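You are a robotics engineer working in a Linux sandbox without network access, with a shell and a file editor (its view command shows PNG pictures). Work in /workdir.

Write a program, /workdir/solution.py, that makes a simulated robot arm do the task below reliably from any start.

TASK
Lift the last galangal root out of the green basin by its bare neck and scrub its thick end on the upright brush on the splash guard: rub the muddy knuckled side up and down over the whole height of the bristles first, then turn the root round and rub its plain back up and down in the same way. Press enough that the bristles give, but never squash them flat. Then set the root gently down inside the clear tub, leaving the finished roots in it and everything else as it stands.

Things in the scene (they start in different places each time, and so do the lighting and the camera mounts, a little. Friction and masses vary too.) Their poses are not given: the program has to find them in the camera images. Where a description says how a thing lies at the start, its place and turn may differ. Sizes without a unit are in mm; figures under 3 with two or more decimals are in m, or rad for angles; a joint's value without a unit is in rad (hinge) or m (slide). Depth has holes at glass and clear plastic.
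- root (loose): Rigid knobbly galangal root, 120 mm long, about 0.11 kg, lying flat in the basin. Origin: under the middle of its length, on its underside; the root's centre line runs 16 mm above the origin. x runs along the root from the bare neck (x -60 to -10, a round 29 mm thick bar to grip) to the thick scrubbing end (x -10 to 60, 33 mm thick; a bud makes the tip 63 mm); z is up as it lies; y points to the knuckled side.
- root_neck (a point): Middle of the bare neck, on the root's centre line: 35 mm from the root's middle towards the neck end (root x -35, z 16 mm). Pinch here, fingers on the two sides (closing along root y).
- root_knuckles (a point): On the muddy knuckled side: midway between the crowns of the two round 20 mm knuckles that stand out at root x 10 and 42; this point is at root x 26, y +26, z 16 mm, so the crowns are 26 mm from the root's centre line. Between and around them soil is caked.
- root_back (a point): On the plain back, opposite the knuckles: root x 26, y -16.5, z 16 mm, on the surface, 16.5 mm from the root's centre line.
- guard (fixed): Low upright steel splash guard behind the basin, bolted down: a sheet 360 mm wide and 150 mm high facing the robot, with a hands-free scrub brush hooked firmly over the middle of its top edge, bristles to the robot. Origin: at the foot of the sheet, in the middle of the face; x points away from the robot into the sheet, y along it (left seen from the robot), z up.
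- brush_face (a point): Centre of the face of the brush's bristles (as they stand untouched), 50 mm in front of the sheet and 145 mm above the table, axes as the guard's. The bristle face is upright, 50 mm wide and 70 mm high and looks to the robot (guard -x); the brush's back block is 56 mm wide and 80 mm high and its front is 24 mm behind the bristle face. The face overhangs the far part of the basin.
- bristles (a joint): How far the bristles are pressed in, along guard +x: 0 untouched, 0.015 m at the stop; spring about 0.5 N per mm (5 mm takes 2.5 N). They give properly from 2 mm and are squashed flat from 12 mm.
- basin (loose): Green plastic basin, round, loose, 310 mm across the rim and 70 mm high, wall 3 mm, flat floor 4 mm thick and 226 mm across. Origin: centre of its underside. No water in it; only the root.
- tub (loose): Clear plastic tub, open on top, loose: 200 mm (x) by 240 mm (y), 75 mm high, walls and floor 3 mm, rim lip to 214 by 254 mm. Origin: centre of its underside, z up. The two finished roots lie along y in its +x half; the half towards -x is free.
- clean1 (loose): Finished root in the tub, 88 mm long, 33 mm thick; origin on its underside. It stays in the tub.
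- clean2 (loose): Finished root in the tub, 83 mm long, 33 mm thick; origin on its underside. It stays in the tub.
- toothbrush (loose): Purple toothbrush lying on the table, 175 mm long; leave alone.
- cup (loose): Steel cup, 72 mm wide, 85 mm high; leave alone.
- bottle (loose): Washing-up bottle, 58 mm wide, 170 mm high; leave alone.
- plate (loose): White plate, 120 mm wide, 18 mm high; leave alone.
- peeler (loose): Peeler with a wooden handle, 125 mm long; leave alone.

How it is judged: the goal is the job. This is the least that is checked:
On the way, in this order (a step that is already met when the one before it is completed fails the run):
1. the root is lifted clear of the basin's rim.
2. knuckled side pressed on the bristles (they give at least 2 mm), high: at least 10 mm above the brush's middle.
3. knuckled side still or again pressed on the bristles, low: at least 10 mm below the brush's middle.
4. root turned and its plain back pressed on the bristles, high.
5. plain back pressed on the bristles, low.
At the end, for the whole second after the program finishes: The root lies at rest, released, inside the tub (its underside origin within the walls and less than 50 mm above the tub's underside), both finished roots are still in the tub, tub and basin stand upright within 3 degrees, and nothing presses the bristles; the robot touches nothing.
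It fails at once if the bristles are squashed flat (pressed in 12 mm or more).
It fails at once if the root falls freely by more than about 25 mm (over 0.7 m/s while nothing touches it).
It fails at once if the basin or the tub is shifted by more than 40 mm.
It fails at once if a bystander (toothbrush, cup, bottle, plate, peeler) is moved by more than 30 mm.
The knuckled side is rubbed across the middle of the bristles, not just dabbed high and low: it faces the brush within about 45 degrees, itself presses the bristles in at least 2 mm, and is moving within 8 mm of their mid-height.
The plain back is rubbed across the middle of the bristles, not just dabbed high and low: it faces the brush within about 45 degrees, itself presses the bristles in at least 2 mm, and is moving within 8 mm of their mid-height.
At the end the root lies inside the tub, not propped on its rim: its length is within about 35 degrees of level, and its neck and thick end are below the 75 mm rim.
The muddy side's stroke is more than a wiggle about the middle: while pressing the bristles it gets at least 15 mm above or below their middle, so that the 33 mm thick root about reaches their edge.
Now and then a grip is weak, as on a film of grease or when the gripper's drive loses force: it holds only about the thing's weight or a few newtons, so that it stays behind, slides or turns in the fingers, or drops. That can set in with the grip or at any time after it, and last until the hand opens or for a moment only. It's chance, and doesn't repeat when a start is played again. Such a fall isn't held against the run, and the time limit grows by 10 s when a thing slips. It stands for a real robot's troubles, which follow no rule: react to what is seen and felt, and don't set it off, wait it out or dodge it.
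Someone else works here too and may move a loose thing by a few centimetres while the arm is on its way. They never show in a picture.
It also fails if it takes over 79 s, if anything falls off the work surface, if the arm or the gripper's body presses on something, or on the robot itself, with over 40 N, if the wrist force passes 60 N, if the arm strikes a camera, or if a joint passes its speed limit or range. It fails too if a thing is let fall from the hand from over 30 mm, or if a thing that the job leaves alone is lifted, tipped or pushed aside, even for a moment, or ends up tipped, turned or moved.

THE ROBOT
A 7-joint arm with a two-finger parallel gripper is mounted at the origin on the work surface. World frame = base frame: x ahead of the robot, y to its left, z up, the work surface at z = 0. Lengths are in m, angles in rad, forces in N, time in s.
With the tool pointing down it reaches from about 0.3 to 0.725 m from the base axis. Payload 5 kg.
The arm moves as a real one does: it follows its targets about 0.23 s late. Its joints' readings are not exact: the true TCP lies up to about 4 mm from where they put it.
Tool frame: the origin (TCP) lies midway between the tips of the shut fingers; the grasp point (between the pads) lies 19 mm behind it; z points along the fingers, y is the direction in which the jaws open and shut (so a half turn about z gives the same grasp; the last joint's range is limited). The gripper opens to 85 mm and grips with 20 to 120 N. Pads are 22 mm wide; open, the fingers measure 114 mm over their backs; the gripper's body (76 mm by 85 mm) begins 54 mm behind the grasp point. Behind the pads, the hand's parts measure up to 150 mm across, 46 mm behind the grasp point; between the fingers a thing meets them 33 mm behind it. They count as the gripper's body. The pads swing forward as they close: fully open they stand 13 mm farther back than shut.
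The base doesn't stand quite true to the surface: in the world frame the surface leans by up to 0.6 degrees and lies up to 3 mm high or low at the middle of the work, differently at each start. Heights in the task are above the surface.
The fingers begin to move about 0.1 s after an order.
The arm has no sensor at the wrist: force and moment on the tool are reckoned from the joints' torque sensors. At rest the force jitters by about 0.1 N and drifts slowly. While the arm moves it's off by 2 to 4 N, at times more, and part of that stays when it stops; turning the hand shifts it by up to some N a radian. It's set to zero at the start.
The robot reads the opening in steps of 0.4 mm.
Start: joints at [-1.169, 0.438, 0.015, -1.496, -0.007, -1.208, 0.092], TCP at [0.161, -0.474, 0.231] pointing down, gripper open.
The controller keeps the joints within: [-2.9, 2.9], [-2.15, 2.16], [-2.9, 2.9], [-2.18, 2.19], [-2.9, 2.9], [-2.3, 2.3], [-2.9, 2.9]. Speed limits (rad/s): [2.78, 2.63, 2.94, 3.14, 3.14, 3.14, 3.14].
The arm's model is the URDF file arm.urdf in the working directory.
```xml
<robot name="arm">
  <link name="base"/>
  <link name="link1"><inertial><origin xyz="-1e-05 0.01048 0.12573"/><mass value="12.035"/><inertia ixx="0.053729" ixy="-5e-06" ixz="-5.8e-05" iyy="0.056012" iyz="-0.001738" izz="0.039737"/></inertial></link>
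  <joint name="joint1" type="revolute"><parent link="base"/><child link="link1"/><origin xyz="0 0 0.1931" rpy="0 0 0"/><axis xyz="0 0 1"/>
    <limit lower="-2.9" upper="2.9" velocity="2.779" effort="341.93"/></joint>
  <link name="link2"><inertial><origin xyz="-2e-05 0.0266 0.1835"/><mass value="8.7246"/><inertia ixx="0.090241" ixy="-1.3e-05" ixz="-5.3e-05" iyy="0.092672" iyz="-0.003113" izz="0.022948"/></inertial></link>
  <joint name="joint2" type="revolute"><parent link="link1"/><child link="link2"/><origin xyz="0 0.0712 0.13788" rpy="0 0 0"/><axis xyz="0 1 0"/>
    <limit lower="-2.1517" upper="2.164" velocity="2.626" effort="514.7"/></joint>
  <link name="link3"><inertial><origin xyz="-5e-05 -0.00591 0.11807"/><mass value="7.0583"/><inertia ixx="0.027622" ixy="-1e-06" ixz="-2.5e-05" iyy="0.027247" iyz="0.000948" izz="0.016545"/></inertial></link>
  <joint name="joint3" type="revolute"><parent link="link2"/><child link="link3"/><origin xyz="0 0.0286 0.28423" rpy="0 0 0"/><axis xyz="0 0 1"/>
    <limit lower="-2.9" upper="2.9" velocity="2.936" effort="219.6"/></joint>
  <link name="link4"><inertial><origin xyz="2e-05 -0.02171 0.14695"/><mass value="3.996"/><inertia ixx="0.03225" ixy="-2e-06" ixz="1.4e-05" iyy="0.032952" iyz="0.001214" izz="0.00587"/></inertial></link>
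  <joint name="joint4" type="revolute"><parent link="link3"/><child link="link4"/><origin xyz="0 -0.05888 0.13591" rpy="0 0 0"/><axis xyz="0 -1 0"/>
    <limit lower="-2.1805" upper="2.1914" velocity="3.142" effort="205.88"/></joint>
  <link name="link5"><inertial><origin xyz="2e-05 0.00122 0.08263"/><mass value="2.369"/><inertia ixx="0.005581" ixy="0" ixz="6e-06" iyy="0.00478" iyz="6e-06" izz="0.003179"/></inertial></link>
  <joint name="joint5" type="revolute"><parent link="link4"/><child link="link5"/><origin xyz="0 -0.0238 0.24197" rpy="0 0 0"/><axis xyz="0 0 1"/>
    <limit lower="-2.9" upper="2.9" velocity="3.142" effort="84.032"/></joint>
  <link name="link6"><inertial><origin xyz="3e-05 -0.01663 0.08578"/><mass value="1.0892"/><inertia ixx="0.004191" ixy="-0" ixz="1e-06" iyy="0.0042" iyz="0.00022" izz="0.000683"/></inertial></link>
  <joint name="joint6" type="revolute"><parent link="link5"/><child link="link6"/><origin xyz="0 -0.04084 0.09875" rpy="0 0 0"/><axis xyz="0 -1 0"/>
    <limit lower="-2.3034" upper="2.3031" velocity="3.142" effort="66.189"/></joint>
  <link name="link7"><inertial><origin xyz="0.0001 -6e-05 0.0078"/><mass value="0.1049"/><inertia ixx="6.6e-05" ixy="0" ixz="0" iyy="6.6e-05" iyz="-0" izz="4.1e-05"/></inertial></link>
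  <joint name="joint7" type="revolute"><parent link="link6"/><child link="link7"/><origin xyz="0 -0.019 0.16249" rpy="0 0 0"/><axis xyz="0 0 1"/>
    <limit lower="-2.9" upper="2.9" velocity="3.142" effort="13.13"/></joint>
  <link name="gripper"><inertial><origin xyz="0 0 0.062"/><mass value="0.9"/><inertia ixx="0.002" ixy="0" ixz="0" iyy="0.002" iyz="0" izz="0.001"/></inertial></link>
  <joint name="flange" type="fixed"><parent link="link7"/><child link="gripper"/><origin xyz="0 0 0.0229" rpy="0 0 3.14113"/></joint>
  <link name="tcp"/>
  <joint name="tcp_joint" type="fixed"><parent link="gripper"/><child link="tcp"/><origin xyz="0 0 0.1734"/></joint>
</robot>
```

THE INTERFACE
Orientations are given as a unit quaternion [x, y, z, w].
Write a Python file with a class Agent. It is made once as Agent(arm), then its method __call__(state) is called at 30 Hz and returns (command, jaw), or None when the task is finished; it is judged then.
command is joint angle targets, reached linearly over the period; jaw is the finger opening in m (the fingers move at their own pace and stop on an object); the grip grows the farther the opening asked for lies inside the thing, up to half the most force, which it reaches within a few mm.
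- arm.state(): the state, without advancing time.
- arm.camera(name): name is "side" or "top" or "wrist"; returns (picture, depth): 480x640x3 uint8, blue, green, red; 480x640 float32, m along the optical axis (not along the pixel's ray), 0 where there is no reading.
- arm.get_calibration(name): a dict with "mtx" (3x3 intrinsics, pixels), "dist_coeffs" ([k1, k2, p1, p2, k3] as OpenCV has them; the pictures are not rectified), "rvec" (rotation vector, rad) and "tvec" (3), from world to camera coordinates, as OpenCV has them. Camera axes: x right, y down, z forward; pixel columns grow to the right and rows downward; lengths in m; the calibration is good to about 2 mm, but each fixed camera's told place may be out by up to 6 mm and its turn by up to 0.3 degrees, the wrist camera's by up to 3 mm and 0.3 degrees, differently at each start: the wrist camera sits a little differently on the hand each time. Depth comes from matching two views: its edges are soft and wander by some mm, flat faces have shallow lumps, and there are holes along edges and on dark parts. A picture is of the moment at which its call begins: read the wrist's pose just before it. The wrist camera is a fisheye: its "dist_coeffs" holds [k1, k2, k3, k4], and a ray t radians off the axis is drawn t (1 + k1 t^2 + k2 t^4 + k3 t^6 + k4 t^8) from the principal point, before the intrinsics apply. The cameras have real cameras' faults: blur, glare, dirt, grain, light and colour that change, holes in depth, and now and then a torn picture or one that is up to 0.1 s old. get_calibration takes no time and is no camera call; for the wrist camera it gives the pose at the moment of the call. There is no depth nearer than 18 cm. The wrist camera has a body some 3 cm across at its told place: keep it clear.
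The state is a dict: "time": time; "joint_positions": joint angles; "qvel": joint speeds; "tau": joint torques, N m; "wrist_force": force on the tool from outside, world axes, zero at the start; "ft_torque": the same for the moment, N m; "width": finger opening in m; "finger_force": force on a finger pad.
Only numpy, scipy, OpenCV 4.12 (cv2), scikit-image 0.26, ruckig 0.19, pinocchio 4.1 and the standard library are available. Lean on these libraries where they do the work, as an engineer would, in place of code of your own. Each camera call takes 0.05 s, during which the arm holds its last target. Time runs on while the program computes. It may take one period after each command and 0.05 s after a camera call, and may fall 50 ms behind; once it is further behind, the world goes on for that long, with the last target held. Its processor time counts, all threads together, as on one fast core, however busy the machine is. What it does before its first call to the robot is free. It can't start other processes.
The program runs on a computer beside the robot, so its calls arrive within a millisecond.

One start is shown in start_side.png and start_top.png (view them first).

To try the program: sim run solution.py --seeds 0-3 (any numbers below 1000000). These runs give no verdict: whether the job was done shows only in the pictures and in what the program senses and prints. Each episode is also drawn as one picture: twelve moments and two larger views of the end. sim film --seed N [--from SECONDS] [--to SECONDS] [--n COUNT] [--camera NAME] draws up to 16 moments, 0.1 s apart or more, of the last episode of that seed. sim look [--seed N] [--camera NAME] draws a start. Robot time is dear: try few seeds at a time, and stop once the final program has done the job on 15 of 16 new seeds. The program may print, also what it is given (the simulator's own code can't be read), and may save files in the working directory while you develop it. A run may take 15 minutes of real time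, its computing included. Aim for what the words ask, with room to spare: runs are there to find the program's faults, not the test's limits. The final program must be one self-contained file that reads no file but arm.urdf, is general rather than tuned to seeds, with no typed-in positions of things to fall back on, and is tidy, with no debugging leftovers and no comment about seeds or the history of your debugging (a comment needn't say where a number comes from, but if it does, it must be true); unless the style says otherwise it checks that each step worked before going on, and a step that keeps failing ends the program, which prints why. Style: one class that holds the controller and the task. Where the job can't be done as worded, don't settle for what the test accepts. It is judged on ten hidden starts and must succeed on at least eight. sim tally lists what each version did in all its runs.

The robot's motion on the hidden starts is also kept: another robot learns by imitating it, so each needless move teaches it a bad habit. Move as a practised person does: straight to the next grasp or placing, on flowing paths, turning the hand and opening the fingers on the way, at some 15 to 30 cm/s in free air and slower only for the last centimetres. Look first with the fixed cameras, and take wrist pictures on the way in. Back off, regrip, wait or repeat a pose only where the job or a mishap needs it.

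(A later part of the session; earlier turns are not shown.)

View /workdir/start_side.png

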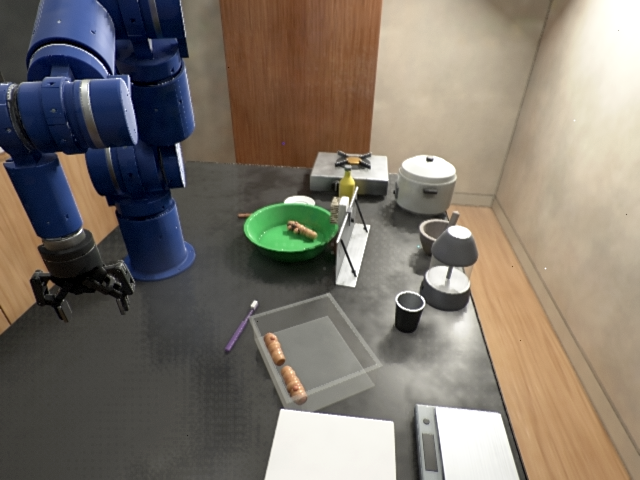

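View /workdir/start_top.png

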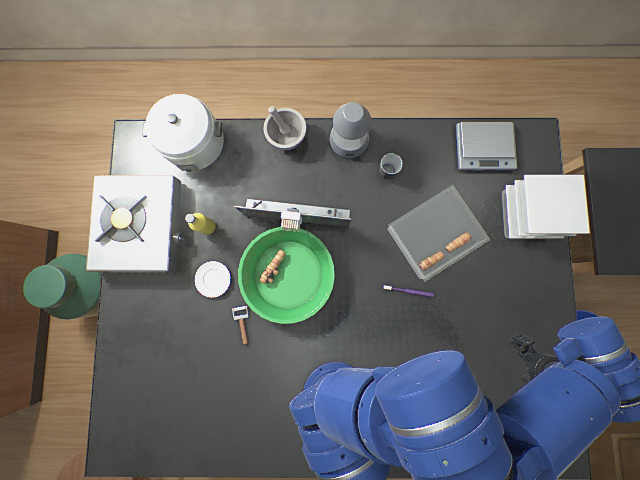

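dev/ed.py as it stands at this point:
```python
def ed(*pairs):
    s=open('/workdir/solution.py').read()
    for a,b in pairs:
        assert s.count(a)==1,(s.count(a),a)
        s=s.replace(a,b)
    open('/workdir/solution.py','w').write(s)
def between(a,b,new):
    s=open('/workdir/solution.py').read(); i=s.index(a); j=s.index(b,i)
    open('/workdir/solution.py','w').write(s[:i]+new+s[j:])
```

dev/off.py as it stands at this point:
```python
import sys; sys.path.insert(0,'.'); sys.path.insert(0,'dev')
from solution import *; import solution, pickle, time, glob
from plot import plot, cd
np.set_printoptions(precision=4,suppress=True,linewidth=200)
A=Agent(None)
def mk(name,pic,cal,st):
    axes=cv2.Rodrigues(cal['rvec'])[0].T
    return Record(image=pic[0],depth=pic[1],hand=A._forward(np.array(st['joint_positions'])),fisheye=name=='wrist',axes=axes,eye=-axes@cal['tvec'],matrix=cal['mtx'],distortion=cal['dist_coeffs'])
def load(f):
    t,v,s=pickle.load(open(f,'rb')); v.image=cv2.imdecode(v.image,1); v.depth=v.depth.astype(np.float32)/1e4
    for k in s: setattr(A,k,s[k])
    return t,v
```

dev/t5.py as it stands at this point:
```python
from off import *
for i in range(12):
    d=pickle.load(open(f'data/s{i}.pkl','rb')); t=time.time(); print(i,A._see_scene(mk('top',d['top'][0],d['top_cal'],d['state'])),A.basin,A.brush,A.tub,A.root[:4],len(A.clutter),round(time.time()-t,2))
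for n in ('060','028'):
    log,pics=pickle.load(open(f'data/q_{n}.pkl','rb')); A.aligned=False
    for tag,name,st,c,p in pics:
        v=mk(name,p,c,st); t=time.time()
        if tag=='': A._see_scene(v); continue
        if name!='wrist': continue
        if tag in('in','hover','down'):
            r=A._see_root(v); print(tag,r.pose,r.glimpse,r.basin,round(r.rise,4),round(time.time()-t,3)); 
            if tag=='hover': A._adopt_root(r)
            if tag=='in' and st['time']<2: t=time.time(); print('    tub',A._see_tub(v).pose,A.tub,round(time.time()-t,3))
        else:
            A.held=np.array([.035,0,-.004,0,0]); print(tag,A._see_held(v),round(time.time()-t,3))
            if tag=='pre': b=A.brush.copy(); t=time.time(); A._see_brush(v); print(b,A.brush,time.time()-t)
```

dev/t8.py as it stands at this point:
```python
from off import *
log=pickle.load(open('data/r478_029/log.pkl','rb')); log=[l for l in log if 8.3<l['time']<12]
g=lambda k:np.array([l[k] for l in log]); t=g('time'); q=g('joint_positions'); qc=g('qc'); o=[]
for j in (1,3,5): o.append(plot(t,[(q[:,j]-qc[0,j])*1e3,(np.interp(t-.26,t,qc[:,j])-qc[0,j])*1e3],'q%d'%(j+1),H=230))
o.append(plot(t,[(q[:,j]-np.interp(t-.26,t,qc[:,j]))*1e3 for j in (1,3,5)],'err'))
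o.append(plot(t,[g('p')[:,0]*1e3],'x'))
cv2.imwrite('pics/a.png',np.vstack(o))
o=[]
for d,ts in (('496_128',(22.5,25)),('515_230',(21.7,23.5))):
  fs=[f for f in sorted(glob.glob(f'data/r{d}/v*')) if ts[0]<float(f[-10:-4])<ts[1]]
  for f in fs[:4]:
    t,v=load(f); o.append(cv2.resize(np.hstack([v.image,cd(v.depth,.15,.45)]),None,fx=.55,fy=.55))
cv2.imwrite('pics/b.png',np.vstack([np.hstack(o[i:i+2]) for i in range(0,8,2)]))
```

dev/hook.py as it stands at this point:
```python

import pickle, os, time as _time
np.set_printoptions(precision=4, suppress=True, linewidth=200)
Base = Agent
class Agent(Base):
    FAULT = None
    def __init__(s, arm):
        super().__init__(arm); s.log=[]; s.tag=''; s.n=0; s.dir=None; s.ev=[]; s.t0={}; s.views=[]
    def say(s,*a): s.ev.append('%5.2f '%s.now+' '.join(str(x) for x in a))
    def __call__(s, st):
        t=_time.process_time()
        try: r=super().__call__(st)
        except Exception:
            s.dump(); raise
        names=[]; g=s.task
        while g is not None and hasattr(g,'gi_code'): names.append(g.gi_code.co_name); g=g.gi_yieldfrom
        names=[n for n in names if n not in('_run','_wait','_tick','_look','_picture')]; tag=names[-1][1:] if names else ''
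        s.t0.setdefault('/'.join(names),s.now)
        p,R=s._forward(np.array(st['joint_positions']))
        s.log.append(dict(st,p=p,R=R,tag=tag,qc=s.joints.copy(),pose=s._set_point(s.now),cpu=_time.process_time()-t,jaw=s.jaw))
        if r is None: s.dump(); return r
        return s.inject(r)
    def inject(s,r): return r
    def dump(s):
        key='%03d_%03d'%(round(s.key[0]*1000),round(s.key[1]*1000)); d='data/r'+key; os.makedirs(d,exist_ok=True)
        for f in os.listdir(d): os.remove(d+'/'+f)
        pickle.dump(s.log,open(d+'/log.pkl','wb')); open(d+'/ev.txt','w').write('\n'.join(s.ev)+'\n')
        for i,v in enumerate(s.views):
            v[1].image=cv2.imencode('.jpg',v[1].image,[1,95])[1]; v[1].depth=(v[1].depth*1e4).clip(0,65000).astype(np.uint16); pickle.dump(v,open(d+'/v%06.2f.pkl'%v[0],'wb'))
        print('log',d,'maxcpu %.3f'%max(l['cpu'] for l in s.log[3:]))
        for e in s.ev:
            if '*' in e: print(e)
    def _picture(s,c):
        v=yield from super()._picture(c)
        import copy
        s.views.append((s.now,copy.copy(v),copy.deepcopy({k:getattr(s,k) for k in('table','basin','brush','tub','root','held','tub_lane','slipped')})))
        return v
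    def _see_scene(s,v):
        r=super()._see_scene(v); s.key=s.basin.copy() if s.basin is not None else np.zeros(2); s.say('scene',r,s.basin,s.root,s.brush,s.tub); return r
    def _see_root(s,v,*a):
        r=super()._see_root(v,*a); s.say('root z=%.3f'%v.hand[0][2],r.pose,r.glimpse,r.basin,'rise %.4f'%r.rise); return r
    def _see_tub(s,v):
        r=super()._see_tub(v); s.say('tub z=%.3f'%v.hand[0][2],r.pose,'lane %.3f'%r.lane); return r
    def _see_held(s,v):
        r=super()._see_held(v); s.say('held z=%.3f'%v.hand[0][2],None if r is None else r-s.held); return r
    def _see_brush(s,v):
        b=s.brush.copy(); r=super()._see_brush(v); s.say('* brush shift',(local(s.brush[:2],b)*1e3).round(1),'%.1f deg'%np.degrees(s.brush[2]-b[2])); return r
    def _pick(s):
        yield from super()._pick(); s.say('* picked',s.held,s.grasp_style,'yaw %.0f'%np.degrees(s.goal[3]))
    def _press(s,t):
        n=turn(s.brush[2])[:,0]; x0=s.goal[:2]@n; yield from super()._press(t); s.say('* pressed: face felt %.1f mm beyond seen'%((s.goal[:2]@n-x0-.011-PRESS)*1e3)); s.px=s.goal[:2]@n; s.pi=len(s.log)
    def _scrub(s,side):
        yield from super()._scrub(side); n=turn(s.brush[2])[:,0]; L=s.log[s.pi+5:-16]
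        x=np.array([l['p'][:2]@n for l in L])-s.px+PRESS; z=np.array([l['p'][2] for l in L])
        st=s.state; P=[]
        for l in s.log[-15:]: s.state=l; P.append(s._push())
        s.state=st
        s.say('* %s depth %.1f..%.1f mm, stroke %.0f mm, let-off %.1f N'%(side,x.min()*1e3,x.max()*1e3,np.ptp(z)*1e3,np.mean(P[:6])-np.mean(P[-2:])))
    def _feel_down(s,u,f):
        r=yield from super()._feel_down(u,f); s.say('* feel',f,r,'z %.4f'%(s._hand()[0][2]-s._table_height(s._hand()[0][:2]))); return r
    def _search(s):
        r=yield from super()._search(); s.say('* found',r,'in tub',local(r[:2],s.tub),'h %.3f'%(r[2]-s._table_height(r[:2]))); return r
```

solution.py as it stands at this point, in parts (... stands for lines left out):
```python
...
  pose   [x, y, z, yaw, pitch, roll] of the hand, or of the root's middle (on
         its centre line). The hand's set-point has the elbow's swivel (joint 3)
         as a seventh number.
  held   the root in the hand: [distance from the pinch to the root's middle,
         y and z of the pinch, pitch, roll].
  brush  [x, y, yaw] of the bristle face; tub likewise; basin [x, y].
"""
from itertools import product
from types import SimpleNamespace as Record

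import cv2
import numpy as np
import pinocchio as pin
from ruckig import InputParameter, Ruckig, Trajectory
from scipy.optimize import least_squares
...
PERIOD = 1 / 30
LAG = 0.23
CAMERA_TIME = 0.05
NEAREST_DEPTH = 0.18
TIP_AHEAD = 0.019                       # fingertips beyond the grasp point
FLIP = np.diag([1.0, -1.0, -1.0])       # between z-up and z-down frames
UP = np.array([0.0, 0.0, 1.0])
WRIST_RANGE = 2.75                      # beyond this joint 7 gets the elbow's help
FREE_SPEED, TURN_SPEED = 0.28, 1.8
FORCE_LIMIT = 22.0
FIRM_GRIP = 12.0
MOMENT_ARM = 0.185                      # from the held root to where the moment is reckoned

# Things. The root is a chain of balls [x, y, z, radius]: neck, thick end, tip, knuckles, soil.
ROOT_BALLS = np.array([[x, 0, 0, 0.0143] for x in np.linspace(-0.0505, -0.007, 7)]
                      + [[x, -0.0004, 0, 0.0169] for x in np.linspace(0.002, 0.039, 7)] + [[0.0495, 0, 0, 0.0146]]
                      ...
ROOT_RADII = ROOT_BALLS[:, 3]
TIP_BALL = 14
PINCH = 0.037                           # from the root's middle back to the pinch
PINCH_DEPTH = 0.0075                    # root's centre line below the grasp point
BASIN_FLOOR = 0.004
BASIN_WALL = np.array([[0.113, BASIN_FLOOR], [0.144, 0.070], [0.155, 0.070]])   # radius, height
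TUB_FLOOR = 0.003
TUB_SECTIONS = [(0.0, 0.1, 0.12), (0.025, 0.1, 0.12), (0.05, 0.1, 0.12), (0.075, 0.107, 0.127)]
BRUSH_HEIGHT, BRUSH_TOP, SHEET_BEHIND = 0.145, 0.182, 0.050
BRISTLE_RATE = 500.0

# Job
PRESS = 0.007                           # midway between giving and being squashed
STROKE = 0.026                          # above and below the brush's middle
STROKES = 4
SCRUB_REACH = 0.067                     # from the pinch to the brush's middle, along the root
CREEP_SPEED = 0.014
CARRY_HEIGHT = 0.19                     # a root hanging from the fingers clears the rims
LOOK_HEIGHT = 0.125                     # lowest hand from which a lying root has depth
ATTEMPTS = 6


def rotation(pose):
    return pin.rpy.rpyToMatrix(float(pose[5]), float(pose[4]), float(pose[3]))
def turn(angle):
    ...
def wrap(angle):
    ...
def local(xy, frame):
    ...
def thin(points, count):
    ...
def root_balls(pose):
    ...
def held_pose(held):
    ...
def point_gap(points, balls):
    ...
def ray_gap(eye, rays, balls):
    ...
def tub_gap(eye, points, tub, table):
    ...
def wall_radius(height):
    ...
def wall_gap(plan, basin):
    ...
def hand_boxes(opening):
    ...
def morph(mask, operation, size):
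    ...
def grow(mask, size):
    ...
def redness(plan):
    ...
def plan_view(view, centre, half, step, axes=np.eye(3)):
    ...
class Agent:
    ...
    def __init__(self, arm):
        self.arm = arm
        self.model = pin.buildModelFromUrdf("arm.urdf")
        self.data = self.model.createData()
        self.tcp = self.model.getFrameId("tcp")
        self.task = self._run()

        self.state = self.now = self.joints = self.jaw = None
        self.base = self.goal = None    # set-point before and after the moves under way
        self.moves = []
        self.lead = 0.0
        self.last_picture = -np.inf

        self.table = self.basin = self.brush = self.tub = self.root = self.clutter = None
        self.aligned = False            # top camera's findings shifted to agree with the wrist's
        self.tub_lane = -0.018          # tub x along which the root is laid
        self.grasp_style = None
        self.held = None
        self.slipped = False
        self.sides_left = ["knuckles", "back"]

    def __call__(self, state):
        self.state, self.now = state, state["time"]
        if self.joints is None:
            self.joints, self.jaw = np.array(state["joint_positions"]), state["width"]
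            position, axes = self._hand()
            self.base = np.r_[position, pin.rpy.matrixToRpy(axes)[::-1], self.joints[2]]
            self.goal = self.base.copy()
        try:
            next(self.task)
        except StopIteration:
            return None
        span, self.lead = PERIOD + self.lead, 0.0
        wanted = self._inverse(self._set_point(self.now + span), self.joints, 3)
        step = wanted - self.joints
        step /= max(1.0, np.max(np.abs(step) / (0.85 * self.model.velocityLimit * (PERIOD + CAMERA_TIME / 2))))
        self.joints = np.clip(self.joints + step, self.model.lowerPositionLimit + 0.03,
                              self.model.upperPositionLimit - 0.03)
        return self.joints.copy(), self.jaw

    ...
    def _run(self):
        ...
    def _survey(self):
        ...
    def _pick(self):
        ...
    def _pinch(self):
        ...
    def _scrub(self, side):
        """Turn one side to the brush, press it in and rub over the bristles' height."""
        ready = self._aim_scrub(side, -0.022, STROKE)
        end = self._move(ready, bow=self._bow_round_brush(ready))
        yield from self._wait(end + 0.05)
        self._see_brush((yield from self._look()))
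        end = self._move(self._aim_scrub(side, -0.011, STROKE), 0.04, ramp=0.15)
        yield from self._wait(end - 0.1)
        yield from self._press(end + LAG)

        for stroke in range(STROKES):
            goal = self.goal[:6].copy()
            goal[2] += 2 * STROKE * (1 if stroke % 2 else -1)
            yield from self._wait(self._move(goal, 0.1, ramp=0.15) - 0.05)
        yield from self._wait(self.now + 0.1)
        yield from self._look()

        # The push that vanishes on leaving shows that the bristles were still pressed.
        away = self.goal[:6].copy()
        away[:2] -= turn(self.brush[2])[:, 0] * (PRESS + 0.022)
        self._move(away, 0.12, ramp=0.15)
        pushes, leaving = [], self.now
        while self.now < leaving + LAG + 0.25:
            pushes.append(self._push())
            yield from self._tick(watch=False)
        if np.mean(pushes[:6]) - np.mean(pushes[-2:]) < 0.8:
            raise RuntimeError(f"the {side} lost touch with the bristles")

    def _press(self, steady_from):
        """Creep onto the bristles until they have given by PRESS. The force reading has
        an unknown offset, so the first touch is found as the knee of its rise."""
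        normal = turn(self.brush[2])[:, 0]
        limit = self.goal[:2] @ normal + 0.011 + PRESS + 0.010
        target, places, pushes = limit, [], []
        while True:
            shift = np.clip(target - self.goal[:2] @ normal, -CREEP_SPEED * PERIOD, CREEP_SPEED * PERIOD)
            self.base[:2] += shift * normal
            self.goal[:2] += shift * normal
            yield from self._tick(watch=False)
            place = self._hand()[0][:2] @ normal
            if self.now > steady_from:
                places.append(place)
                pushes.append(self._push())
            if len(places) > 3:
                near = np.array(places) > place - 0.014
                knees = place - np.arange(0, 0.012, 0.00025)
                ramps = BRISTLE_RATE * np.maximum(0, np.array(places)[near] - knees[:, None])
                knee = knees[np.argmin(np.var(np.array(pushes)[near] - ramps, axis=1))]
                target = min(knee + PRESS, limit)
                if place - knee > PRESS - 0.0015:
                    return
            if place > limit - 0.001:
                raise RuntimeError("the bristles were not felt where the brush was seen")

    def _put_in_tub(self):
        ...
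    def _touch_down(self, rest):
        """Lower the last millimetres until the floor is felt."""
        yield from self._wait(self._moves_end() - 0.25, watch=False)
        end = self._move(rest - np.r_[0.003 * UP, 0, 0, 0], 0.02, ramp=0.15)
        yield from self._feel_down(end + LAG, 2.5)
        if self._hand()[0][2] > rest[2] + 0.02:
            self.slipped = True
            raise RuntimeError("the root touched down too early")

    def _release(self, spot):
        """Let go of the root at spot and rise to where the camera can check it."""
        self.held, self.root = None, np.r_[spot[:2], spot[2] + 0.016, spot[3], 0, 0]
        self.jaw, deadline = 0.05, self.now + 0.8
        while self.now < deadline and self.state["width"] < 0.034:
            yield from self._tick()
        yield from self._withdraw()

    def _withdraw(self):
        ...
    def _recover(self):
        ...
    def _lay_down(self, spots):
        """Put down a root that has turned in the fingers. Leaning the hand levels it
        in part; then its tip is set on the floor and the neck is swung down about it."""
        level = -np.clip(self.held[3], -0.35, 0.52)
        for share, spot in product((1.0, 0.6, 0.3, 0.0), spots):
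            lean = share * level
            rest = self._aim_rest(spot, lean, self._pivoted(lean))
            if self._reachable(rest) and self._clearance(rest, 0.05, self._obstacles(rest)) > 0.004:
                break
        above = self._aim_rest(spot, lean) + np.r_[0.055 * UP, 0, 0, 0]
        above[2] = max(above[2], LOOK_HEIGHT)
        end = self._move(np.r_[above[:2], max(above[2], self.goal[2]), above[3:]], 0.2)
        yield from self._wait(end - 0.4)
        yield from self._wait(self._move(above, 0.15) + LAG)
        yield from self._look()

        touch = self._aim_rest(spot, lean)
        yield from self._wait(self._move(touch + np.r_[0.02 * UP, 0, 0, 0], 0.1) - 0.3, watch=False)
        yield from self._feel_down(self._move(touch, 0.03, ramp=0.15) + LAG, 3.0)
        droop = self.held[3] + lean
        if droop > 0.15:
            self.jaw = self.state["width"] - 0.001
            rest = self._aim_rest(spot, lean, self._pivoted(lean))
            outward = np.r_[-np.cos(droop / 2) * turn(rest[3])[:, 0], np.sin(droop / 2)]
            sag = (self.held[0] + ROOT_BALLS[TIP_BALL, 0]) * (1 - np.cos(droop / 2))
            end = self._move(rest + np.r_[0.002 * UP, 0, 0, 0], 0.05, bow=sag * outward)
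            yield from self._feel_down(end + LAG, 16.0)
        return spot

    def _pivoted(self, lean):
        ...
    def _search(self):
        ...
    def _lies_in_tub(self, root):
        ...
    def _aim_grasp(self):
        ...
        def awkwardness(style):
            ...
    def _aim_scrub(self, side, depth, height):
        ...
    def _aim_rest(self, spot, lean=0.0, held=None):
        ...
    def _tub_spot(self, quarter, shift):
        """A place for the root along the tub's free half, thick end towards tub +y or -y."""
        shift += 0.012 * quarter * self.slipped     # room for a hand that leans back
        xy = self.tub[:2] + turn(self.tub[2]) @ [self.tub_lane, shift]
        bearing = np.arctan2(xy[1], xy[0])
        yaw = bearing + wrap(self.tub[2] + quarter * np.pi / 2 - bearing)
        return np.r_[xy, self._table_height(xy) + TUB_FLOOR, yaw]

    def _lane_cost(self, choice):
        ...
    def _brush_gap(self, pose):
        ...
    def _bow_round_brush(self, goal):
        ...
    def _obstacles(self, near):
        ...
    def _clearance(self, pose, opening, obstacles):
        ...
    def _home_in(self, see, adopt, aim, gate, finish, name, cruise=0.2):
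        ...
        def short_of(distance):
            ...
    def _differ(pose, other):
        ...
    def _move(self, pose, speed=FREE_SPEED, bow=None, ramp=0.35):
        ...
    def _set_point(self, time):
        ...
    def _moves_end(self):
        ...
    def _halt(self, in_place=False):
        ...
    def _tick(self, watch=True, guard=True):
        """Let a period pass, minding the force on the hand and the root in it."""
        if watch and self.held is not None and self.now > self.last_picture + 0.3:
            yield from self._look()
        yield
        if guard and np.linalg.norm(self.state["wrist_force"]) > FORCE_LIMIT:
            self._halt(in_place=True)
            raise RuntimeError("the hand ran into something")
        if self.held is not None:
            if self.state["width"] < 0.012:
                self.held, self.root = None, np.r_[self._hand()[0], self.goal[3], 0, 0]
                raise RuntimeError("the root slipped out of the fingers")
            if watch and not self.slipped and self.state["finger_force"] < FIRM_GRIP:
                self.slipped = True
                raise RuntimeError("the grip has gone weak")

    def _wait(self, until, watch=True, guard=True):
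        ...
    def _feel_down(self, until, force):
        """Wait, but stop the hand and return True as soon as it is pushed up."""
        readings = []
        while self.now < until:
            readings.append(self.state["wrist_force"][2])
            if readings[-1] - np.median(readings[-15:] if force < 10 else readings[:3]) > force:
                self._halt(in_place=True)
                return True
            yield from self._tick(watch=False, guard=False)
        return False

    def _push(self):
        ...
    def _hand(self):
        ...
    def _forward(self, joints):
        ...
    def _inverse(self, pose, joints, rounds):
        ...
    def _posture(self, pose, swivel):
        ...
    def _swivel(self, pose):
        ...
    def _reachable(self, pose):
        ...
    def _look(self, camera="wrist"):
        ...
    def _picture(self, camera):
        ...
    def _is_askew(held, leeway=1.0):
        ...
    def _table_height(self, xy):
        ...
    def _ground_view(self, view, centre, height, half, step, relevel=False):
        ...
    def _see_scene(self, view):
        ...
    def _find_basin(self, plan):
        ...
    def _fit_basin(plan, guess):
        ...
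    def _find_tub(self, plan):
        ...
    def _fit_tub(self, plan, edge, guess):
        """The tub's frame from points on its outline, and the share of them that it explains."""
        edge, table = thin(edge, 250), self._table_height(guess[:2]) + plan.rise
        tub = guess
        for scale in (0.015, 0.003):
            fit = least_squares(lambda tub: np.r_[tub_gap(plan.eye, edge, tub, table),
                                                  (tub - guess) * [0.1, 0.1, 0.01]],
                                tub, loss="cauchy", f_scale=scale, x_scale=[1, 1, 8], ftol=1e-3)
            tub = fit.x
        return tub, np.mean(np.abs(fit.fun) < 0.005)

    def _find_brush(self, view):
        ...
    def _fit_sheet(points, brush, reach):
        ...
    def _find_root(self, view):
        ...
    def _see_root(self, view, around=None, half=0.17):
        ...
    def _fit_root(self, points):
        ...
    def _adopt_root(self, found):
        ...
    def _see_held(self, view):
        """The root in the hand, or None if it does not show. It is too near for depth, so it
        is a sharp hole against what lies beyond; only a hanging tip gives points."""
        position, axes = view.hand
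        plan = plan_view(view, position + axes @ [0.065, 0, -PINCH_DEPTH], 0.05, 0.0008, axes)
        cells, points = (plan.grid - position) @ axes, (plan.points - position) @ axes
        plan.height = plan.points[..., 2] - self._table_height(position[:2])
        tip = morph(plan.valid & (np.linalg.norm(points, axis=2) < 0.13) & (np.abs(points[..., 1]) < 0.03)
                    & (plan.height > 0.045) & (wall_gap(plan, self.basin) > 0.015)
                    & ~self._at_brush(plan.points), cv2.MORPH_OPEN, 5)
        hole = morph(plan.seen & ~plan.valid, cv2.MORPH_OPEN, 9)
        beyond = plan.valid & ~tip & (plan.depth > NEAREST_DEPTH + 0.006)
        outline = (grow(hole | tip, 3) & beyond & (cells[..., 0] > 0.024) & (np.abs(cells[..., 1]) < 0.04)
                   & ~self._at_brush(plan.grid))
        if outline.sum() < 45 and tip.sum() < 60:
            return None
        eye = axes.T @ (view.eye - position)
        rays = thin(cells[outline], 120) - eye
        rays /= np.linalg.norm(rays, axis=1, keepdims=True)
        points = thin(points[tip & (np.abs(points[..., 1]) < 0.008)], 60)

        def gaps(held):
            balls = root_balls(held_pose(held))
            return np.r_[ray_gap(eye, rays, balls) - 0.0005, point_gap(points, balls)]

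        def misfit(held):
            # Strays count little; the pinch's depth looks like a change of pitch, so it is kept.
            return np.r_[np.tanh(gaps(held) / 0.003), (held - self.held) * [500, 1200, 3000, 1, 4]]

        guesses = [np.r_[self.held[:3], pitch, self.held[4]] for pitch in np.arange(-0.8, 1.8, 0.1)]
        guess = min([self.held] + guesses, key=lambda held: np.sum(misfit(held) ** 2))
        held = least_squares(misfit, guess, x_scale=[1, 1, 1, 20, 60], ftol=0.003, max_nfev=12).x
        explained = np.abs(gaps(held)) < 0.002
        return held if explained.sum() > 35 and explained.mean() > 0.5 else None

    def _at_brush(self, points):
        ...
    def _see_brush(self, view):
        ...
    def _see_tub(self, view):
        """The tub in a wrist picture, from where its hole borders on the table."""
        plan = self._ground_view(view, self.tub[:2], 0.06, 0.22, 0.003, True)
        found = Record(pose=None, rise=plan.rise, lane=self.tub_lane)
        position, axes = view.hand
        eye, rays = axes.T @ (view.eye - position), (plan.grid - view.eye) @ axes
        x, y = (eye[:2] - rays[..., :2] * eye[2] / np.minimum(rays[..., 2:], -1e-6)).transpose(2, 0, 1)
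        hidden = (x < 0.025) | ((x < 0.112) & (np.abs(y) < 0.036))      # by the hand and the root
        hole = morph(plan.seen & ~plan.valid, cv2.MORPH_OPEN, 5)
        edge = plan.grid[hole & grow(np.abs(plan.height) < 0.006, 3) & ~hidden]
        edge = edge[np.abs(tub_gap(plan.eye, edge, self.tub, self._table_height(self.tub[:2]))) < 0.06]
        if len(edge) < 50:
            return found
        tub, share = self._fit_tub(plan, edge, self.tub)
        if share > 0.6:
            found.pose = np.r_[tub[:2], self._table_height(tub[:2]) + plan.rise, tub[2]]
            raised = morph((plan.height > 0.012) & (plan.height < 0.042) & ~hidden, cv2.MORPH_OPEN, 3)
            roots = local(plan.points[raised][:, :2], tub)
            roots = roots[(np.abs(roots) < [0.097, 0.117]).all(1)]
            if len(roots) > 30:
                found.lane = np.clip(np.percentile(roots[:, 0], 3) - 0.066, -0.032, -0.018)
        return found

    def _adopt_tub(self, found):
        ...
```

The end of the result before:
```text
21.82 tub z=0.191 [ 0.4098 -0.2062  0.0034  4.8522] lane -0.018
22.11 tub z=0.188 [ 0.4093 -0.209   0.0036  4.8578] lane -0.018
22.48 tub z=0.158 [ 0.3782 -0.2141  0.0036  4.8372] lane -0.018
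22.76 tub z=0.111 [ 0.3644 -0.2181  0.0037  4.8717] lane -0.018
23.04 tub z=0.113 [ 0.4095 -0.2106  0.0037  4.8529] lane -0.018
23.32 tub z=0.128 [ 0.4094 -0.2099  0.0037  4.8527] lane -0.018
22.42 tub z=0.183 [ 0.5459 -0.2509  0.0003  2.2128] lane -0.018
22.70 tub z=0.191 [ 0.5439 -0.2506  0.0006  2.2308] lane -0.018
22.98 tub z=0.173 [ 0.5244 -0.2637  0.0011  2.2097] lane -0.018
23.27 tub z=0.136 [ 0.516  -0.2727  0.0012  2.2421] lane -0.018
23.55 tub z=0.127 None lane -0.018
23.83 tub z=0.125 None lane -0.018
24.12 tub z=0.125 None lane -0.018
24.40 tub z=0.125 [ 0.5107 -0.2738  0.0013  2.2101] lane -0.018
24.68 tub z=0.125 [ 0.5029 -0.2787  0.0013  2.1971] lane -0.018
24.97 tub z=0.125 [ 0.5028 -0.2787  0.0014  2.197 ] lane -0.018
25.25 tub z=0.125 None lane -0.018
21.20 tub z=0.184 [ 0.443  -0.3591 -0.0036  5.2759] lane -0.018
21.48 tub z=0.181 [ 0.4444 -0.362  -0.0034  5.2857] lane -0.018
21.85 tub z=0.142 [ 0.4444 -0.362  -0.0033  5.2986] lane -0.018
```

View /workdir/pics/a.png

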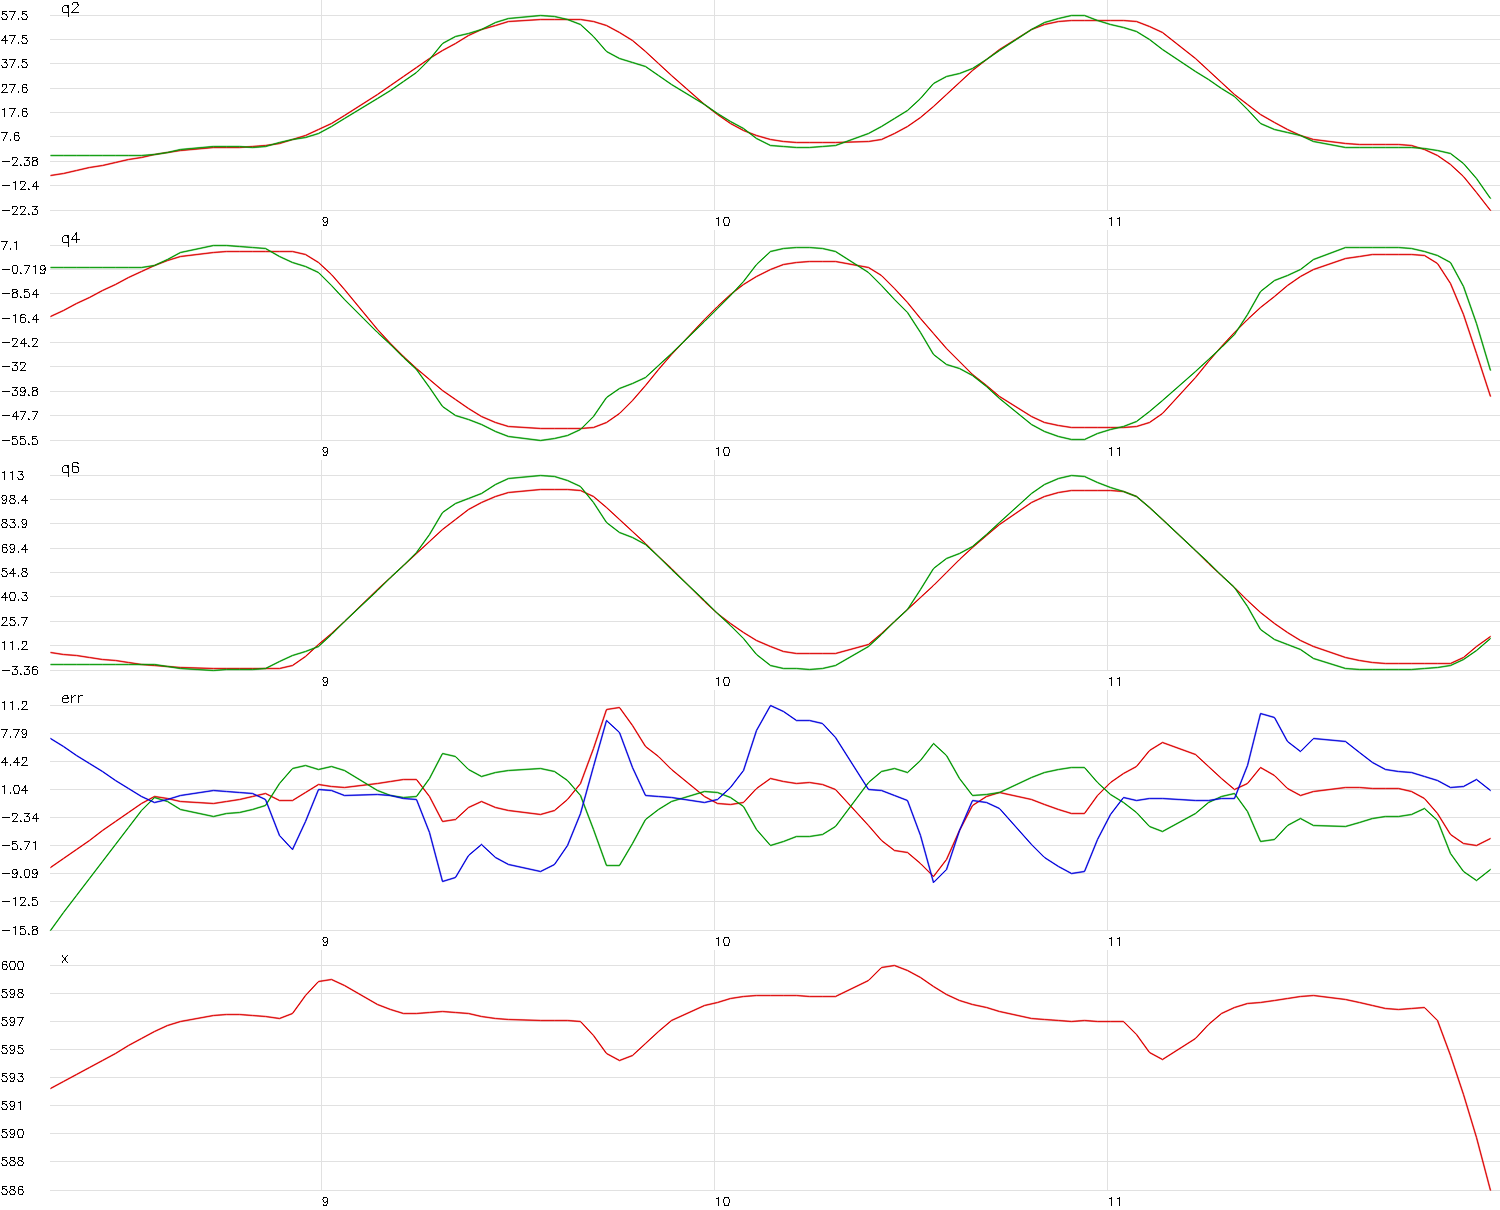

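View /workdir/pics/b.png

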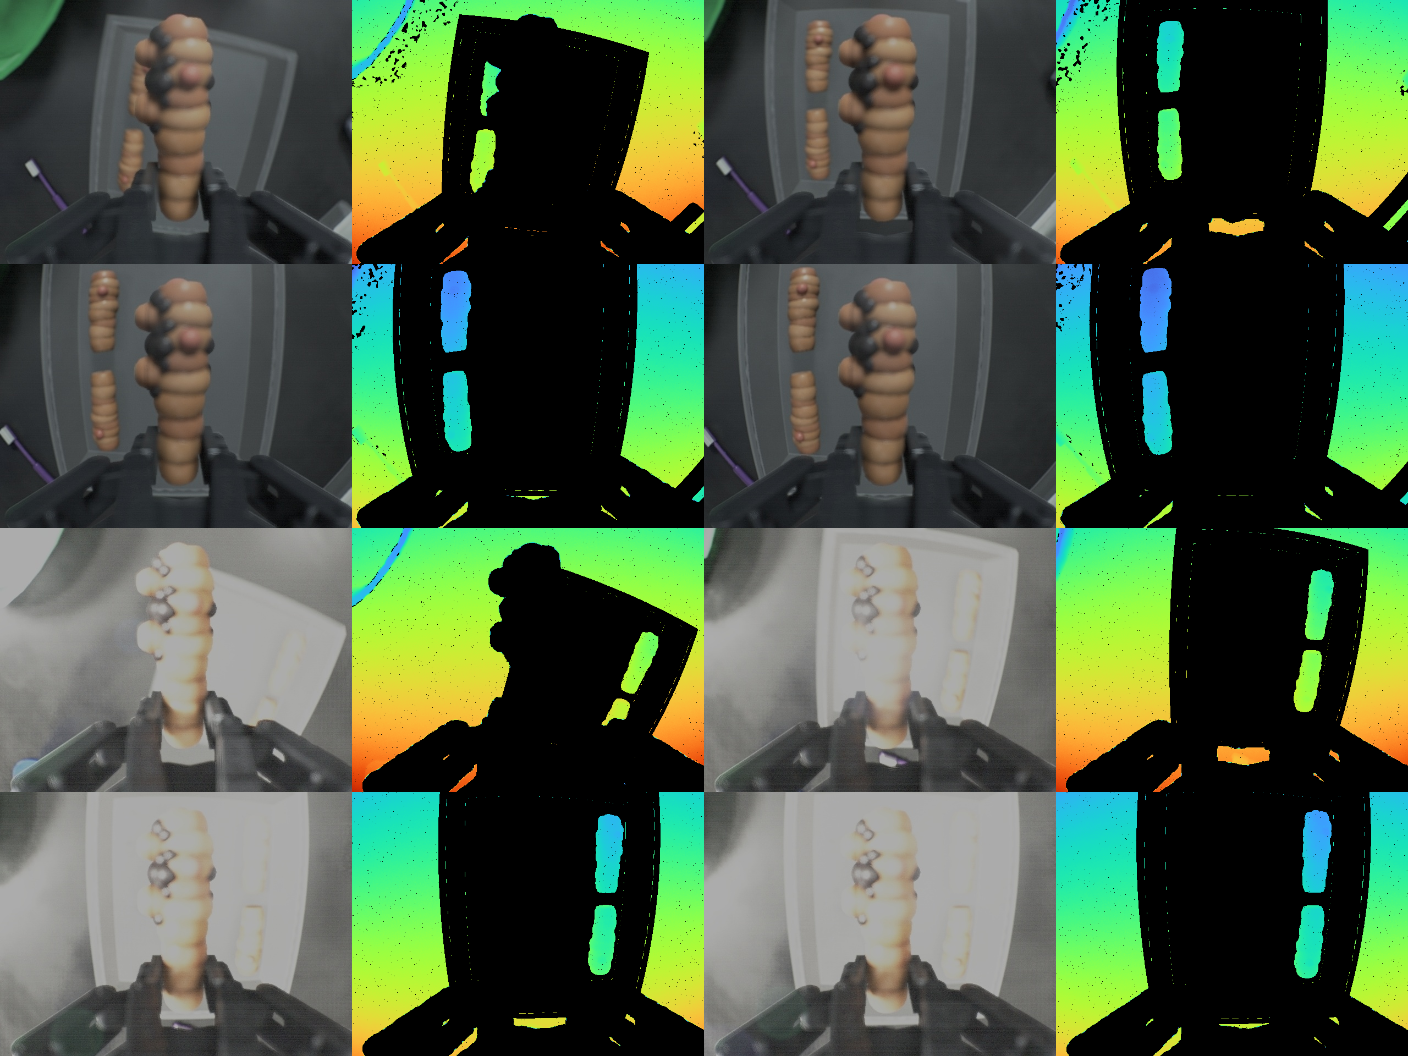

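```bash
cd /workdir; cat > dev/e3.py <<'E'
from ed import *
ed(("PRESS = 0.007                           # midway between giving and being squashed","PRESS = 0.0065                          # well between giving (2 mm) and being squashed (12 mm)"),
("STROKE = 0.026 ","STROKE = 0.027 "),
("CREEP_SPEED = 0.014\n","STANDOFF = 0.010                        # from where the root creeps onto the bristles\nCREEP_SPEED = 0.014\n"),
("self._aim_scrub(side, -0.022, STROKE)","self._aim_scrub(side, -2 * STANDOFF, STROKE)"),
("self._aim_scrub(side, -0.011, STROKE)","self._aim_scrub(side, -STANDOFF, STROKE)"),
("+ 0.011 + PRESS + 0.010","+ 2 * STANDOFF + PRESS"),
("""self._move(goal, 0.1, ramp=0.15) - 0.05)
        yield from self._wait(self.now + 0.1)
        yield from self._look()
""","""self._move(goal, 0.09, ramp=0.18) - 0.06)
"""),
("(PRESS + 0.022)\n        self._move(away, 0.12, ramp=0.15)","(PRESS + 0.04)\n        self._move(away, 0.1, ramp=0.15)"),
("leaving + LAG + 0.25","leaving + LAG + 0.23"),
("FORCE_LIMIT = 22.0","KNOCK = 15.0                            # a sudden change of force that stops the hand"),
("from itertools","from collections import deque\nfrom itertools"),
("        self.last_picture = -np.inf\n","        self.last_picture = -np.inf\n        self.forces = deque(maxlen=30)\n"),
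("""        self.state, self.now = state, state["time"]
""","""        self.state, self.now = state, state["time"]
        self.forces.append(state["wrist_force"])
"""),
("""np.linalg.norm(self.state["wrist_force"]) > FORCE_LIMIT""","""np.linalg.norm(self.forces[-1] - np.median(self.forces, axis=0)) > KNOCK"""),
("""        readings = []
        while self.now < until:
            readings.append(self.state["wrist_force"][2])
            if readings[-1] - np.median(readings[-15:] if force < 10 else readings[:3]) > force:
""","""        unloaded = np.median(self.forces, axis=0)[2]
        while self.now < until:
            if self.forces[-1][2] - unloaded > force:
"""),
("        shift += 0.012 * quarter * self.slipped     # room for a hand that leans back\n","        shift += quarter * (0.015 if self.slipped else 0.008)     # room for the hand behind the neck\n"),
("""        while self.now < deadline and self.state["width"] < 0.034:
            yield from self._tick()
""","""        while self.now < deadline and self.state["finger_force"] > 1.0:
            yield from self._tick(guard=False)
"""),
("""                   & ~self._at_brush(plan.grid))
""","""                   & ~self._at_brush(plan.grid))
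        cells = cells[outline][tub_gap(view.eye, plan.grid[outline], self.tub, self._table_height(self.tub[:2])) > 0.02]
"""),
("if outline.sum() < 45 and","if len(cells) < 45 and"),("thin(cells[outline], 120)","thin(cells, 120)"),
("        edge = plan.grid[hole & grow(np.abs(plan.height) < 0.006, 3) & ~hidden]\n",
 "        table = morph(morph(np.abs(plan.height) < 0.006, cv2.MORPH_CLOSE, 2), cv2.MORPH_OPEN, 4)\n        edge = plan.grid[hole & grow(table, 3) & ~hidden]\n"),
("""            fit = least_squares(lambda tub: np.r_[tub_gap(plan.eye, edge, tub, table),
                                                  (tub - guess) * [0.1, 0.1, 0.01]],
                                tub, loss="cauchy", f_scale=scale, x_scale=[1, 1, 8], ftol=1e-3)
            tub = fit.x
        return tub, np.mean(np.abs(fit.fun) < 0.005)
""","""            # Strays count little, and a side that is out of view stays where it was.
            tub = least_squares(lambda tub: np.r_[np.tanh(tub_gap(plan.eye, edge, tub, table) / scale),
                                                  (tub - guess) * [60, 60, 3]],
                                tub, x_scale=[1, 1, 8], ftol=1e-3).x
        return tub, np.mean(np.abs(tub_gap(plan.eye, edge, tub, table)) < 0.005)
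"""),("for scale in (0.015, 0.003)","for scale in (0.03, 0.005)"),
("""        droop = self.held[3] + lean
        if droop > 0.15:
            self.jaw = self.state["width"] - 0.001
            rest = self._aim_rest(spot, lean, self._pivoted(lean))
""","""        rest, lever = self._aim_rest(spot, lean, self._pivoted(lean)), self.held[0] + ROOT_BALLS[TIP_BALL, 0]
        droop = np.arcsin(np.clip((self.goal[2] - rest[2]) / lever, 0, 1))
        if droop > 0.08:
            self.jaw = self.state["width"] - 0.001
"""),
("sag = (self.held[0] + ROOT_BALLS[TIP_BALL, 0]) * (1 - np.cos(droop / 2))","sag = lever * (1 - np.cos(droop / 2))"),
("bow=sag * outward)","bow=sag * outward, ramp=0.2)"),
)
between('        """Lower the last millimetres','        if self._hand()[0][2] > rest','''        """Lower the root the last millimetres onto the floor, stopping at once if it is felt."""
        end = self._move(rest - np.r_[0.0005 * UP, 0, 0, 0], 0.02, ramp=0.2)
        yield from self._feel_down(max(end, self._moves_end()) + LAG + 0.1, 4.0)
''')
E
cd dev; python e3.py; cd ..; sed -i 's/-x0-.011-PRESS/-x0-STANDOFF-PRESS/' dev/hook.py; cat > dev/t9.py <<'E'
from off import *
for d in ('515_230','496_128','530_061','478_029'):
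  for f in sorted(glob.glob(f'data/r{d}/v*'))[1:]:
    t,v=load(f)
    if A.held is not None and np.linalg.norm(v.hand[0][:2]-A.tub[:2])<.2:
        if not A.slipped: A.tub0=A.tub.copy(); A.held0=A.held.copy()
        A.held=A.held0
        t0=time.time(); r=A._see_tub(v); print(d,t,'z %.3f'%v.hand[0][2],r.pose,A._see_held(v),round(time.time()-t0,3))
E
python dev/t9.py; python dev/t5.py | head -12
```

```text
515_230 21.5417 z 0.189 None [ 0.0368 -0.0004 -0.0084 -0.0551 -0.1558] 0.013
515_230 21.825 z 0.191 None [ 0.0371 -0.0006 -0.0084 -0.0401 -0.1181] 0.011
515_230 22.1083 z 0.188 [ 0.4094 -0.205   0.0037  4.836 ] None 0.013
515_230 22.3917 z 0.158 [ 0.4089 -0.2056  0.0037  4.8432] None 0.012
515_230 22.475 z 0.145 [ 0.4089 -0.2058  0.0037  4.8461] None 0.012
515_230 22.7583 z 0.111 [ 0.4089 -0.2055  0.0038  4.84  ] None 0.013
515_230 23.0417 z 0.113 [ 0.4089 -0.2057  0.0038  4.8408] None 0.019
515_230 23.325 z 0.128 [ 0.4089 -0.2058  0.0038  4.8436] None 0.012
496_128 22.0333 z 0.179 None [ 0.0367  0.001  -0.0081 -0.0703 -0.1455] 0.011
496_128 22.4167 z 0.183 None [ 0.0365  0.0007 -0.0081 -0.0945 -0.2854] 0.012
496_128 22.7 z 0.191 [ 0.5487 -0.2459  0.0006  2.2375] None 0.013
496_128 22.9833 z 0.173 [ 0.5424 -0.2487  0.001   2.2154] None 0.013
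496_128 23.2667 z 0.136 [ 0.5422 -0.2484  0.0011  2.2131] None 0.011
496_128 23.55 z 0.127 [ 0.5424 -0.2486  0.0012  2.2183] None 0.012
496_128 23.8333 z 0.125 [ 0.5425 -0.2488  0.0012  2.2174] None 0.012
496_128 24.1167 z 0.125 [ 0.5424 -0.2486  0.0012  2.2135] None 0.011
496_128 24.4 z 0.125 [ 0.5422 -0.2483  0.0012  2.2071] None 0.012
496_128 24.6833 z 0.125 [ 0.5421 -0.2483  0.0012  2.2075] None 0.012
496_128 24.9667 z 0.125 [ 0.5421 -0.2482  0.0012  2.2061] None 0.012
496_128 25.25 z 0.125 [ 0.5085 -0.2752  0.0014  2.2306] None 0.013
530_061 20.9167 z 0.182 None [ 0.0355  0.0008 -0.0082 -0.0756 -0.1498] 0.012
530_061 21.2 z 0.184 None [ 0.0344  0.001  -0.0082 -0.1499 -0.1603] 0.011
530_061 21.4833 z 0.181 [ 0.446  -0.3598 -0.0033  5.2875] None 0.012
530_061 21.7667 z 0.142 [ 0.4433 -0.3604 -0.0032  5.2906] None 0.011
530_061 21.85 z 0.130 [ 0.4435 -0.3607 -0.0032  5.2942] None 0.011
478_029 20.6917 z 0.184 None [ 0.0373  0.0003 -0.0081 -0.0679 -0.2152] 0.011
478_029 20.975 z 0.188 [ 0.5482 -0.3122 -0.0003  0.678 ] [ 0.0365  0.0002 -0.0081 -0.1234 -0.2157] 0.02
478_029 21.2583 z 0.191 [ 0.5472 -0.312  -0.0006  0.6935] None 0.015
478_029 21.5417 z 0.174 [ 0.5486 -0.3146 -0.0007  0.6728] None 0.014
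478_029 21.625 z 0.164 [ 0.5484 -0.3146 -0.0008  0.6796] None 0.013
478_029 22.0417 z 0.129 [ 0.5489 -0.3143 -0.0007  0.6772] None 0.013
478_029 22.4583 z 0.167 [ 0.5484 -0.3146 -0.0008  0.683 ] None 0.012
478_029 22.6083 z 0.184 [ 0.5481 -0.3149 -0.0007  0.6771] None 0.012
478_029 22.8917 z 0.189 [ 0.548  -0.315  -0.0007  0.6776] None 0.012
478_029 23.175 z 0.190 [ 0.5483 -0.3148 -0.0007  0.6822] None 0.013
478_029 23.5917 z 0.187 [ 0.5476 -0.3143 -0.0007  0.6786] None 0.014
478_029 24.0083 z 0.188 [ 0.5483 -0.3138 -0.0012  0.6636] None 0.015
478_029 24.425 z 0.174 [ 0.5484 -0.3137 -0.0016  0.6665] None 0.014
478_029 24.8417 z 0.130 [ 0.5484 -0.3137 -0.0016  0.6732] None 0.013
478_029 25.025 z 0.127 [ 0.5491 -0.313  -0.0017  0.6844] None 0.012
0 True [0.5153 0.2288] [ 0.6462  0.2016 -0.126 ] [ 0.4192 -0.2043  4.8511] [0.4973 0.2108 0.026  3.4907] 4797 0.24
1 True [0.4952 0.1276] [0.6361 0.1452 0.1106] [ 0.5456 -0.2352  2.2182] [0.4922 0.0976 0.0172 2.2689] 4489 0.12
2 True [0.5295 0.0604] [ 0.6647  0.0415 -0.0986] [ 0.4548 -0.3543  5.2999] [0.5175 0.0544 0.0238 5.236 ] 4573 0.12
3 True [0.4778 0.0303] [0.6184 0.0359 0.0177] [ 0.544  -0.319   0.6895] [0.4688 0.0333 0.0203 0.5236] 4505 0.11
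4 True [0.5017 0.225 ] [ 0.6378  0.2105 -0.099 ] [ 0.6351 -0.2478  2.0699] [0.4747 0.243  0.0193 0.6981] 4766 0.12
5 True [0.5075 0.1212] [ 0.6507  0.1085 -0.0571] [ 0.4486 -0.2063  6.0901] [0.5075 0.1362 0.0199 0.6981] 4192 0.11
6 True [0.4996 0.022 ] [ 0.6317  0.0166 -0.0223] [ 0.4699 -0.304   5.7975] [0.5086 0.031  0.0228 5.236 ] 4514 0.11
7 True [0.4771 0.2307] [ 0.6161  0.2116 -0.0592] [ 0.5062 -0.3063  3.9446] [0.4801 0.2277 0.0243 4.1888] 4815 0.12
8 True [0.4938 0.185 ] [0.6267 0.1944 0.0594] [ 0.5275 -0.3268  0.7075] [0.4458 0.155  0.0202 2.2689] 4671 0.11
9 True [0.4814 0.0476] [0.6177 0.0497 0.074 ] [ 0.533  -0.3668  2.9898] [0.5084 0.0716 0.0153 2.0944] 4197 0.12
10 True [0.4387 0.0654] [ 0.5782  0.0581 -0.0845] [ 0.5907 -0.3277  1.8614] [0.4627 0.0834 0.0213 4.7124] 4397 0.11
11 True [0.5009 0.1349] [ 0.6414  0.1086 -0.1051] [ 0.4421 -0.3281  3.0941] [0.4799 0.1379 0.0184 4.8869] 3822 0.1
```

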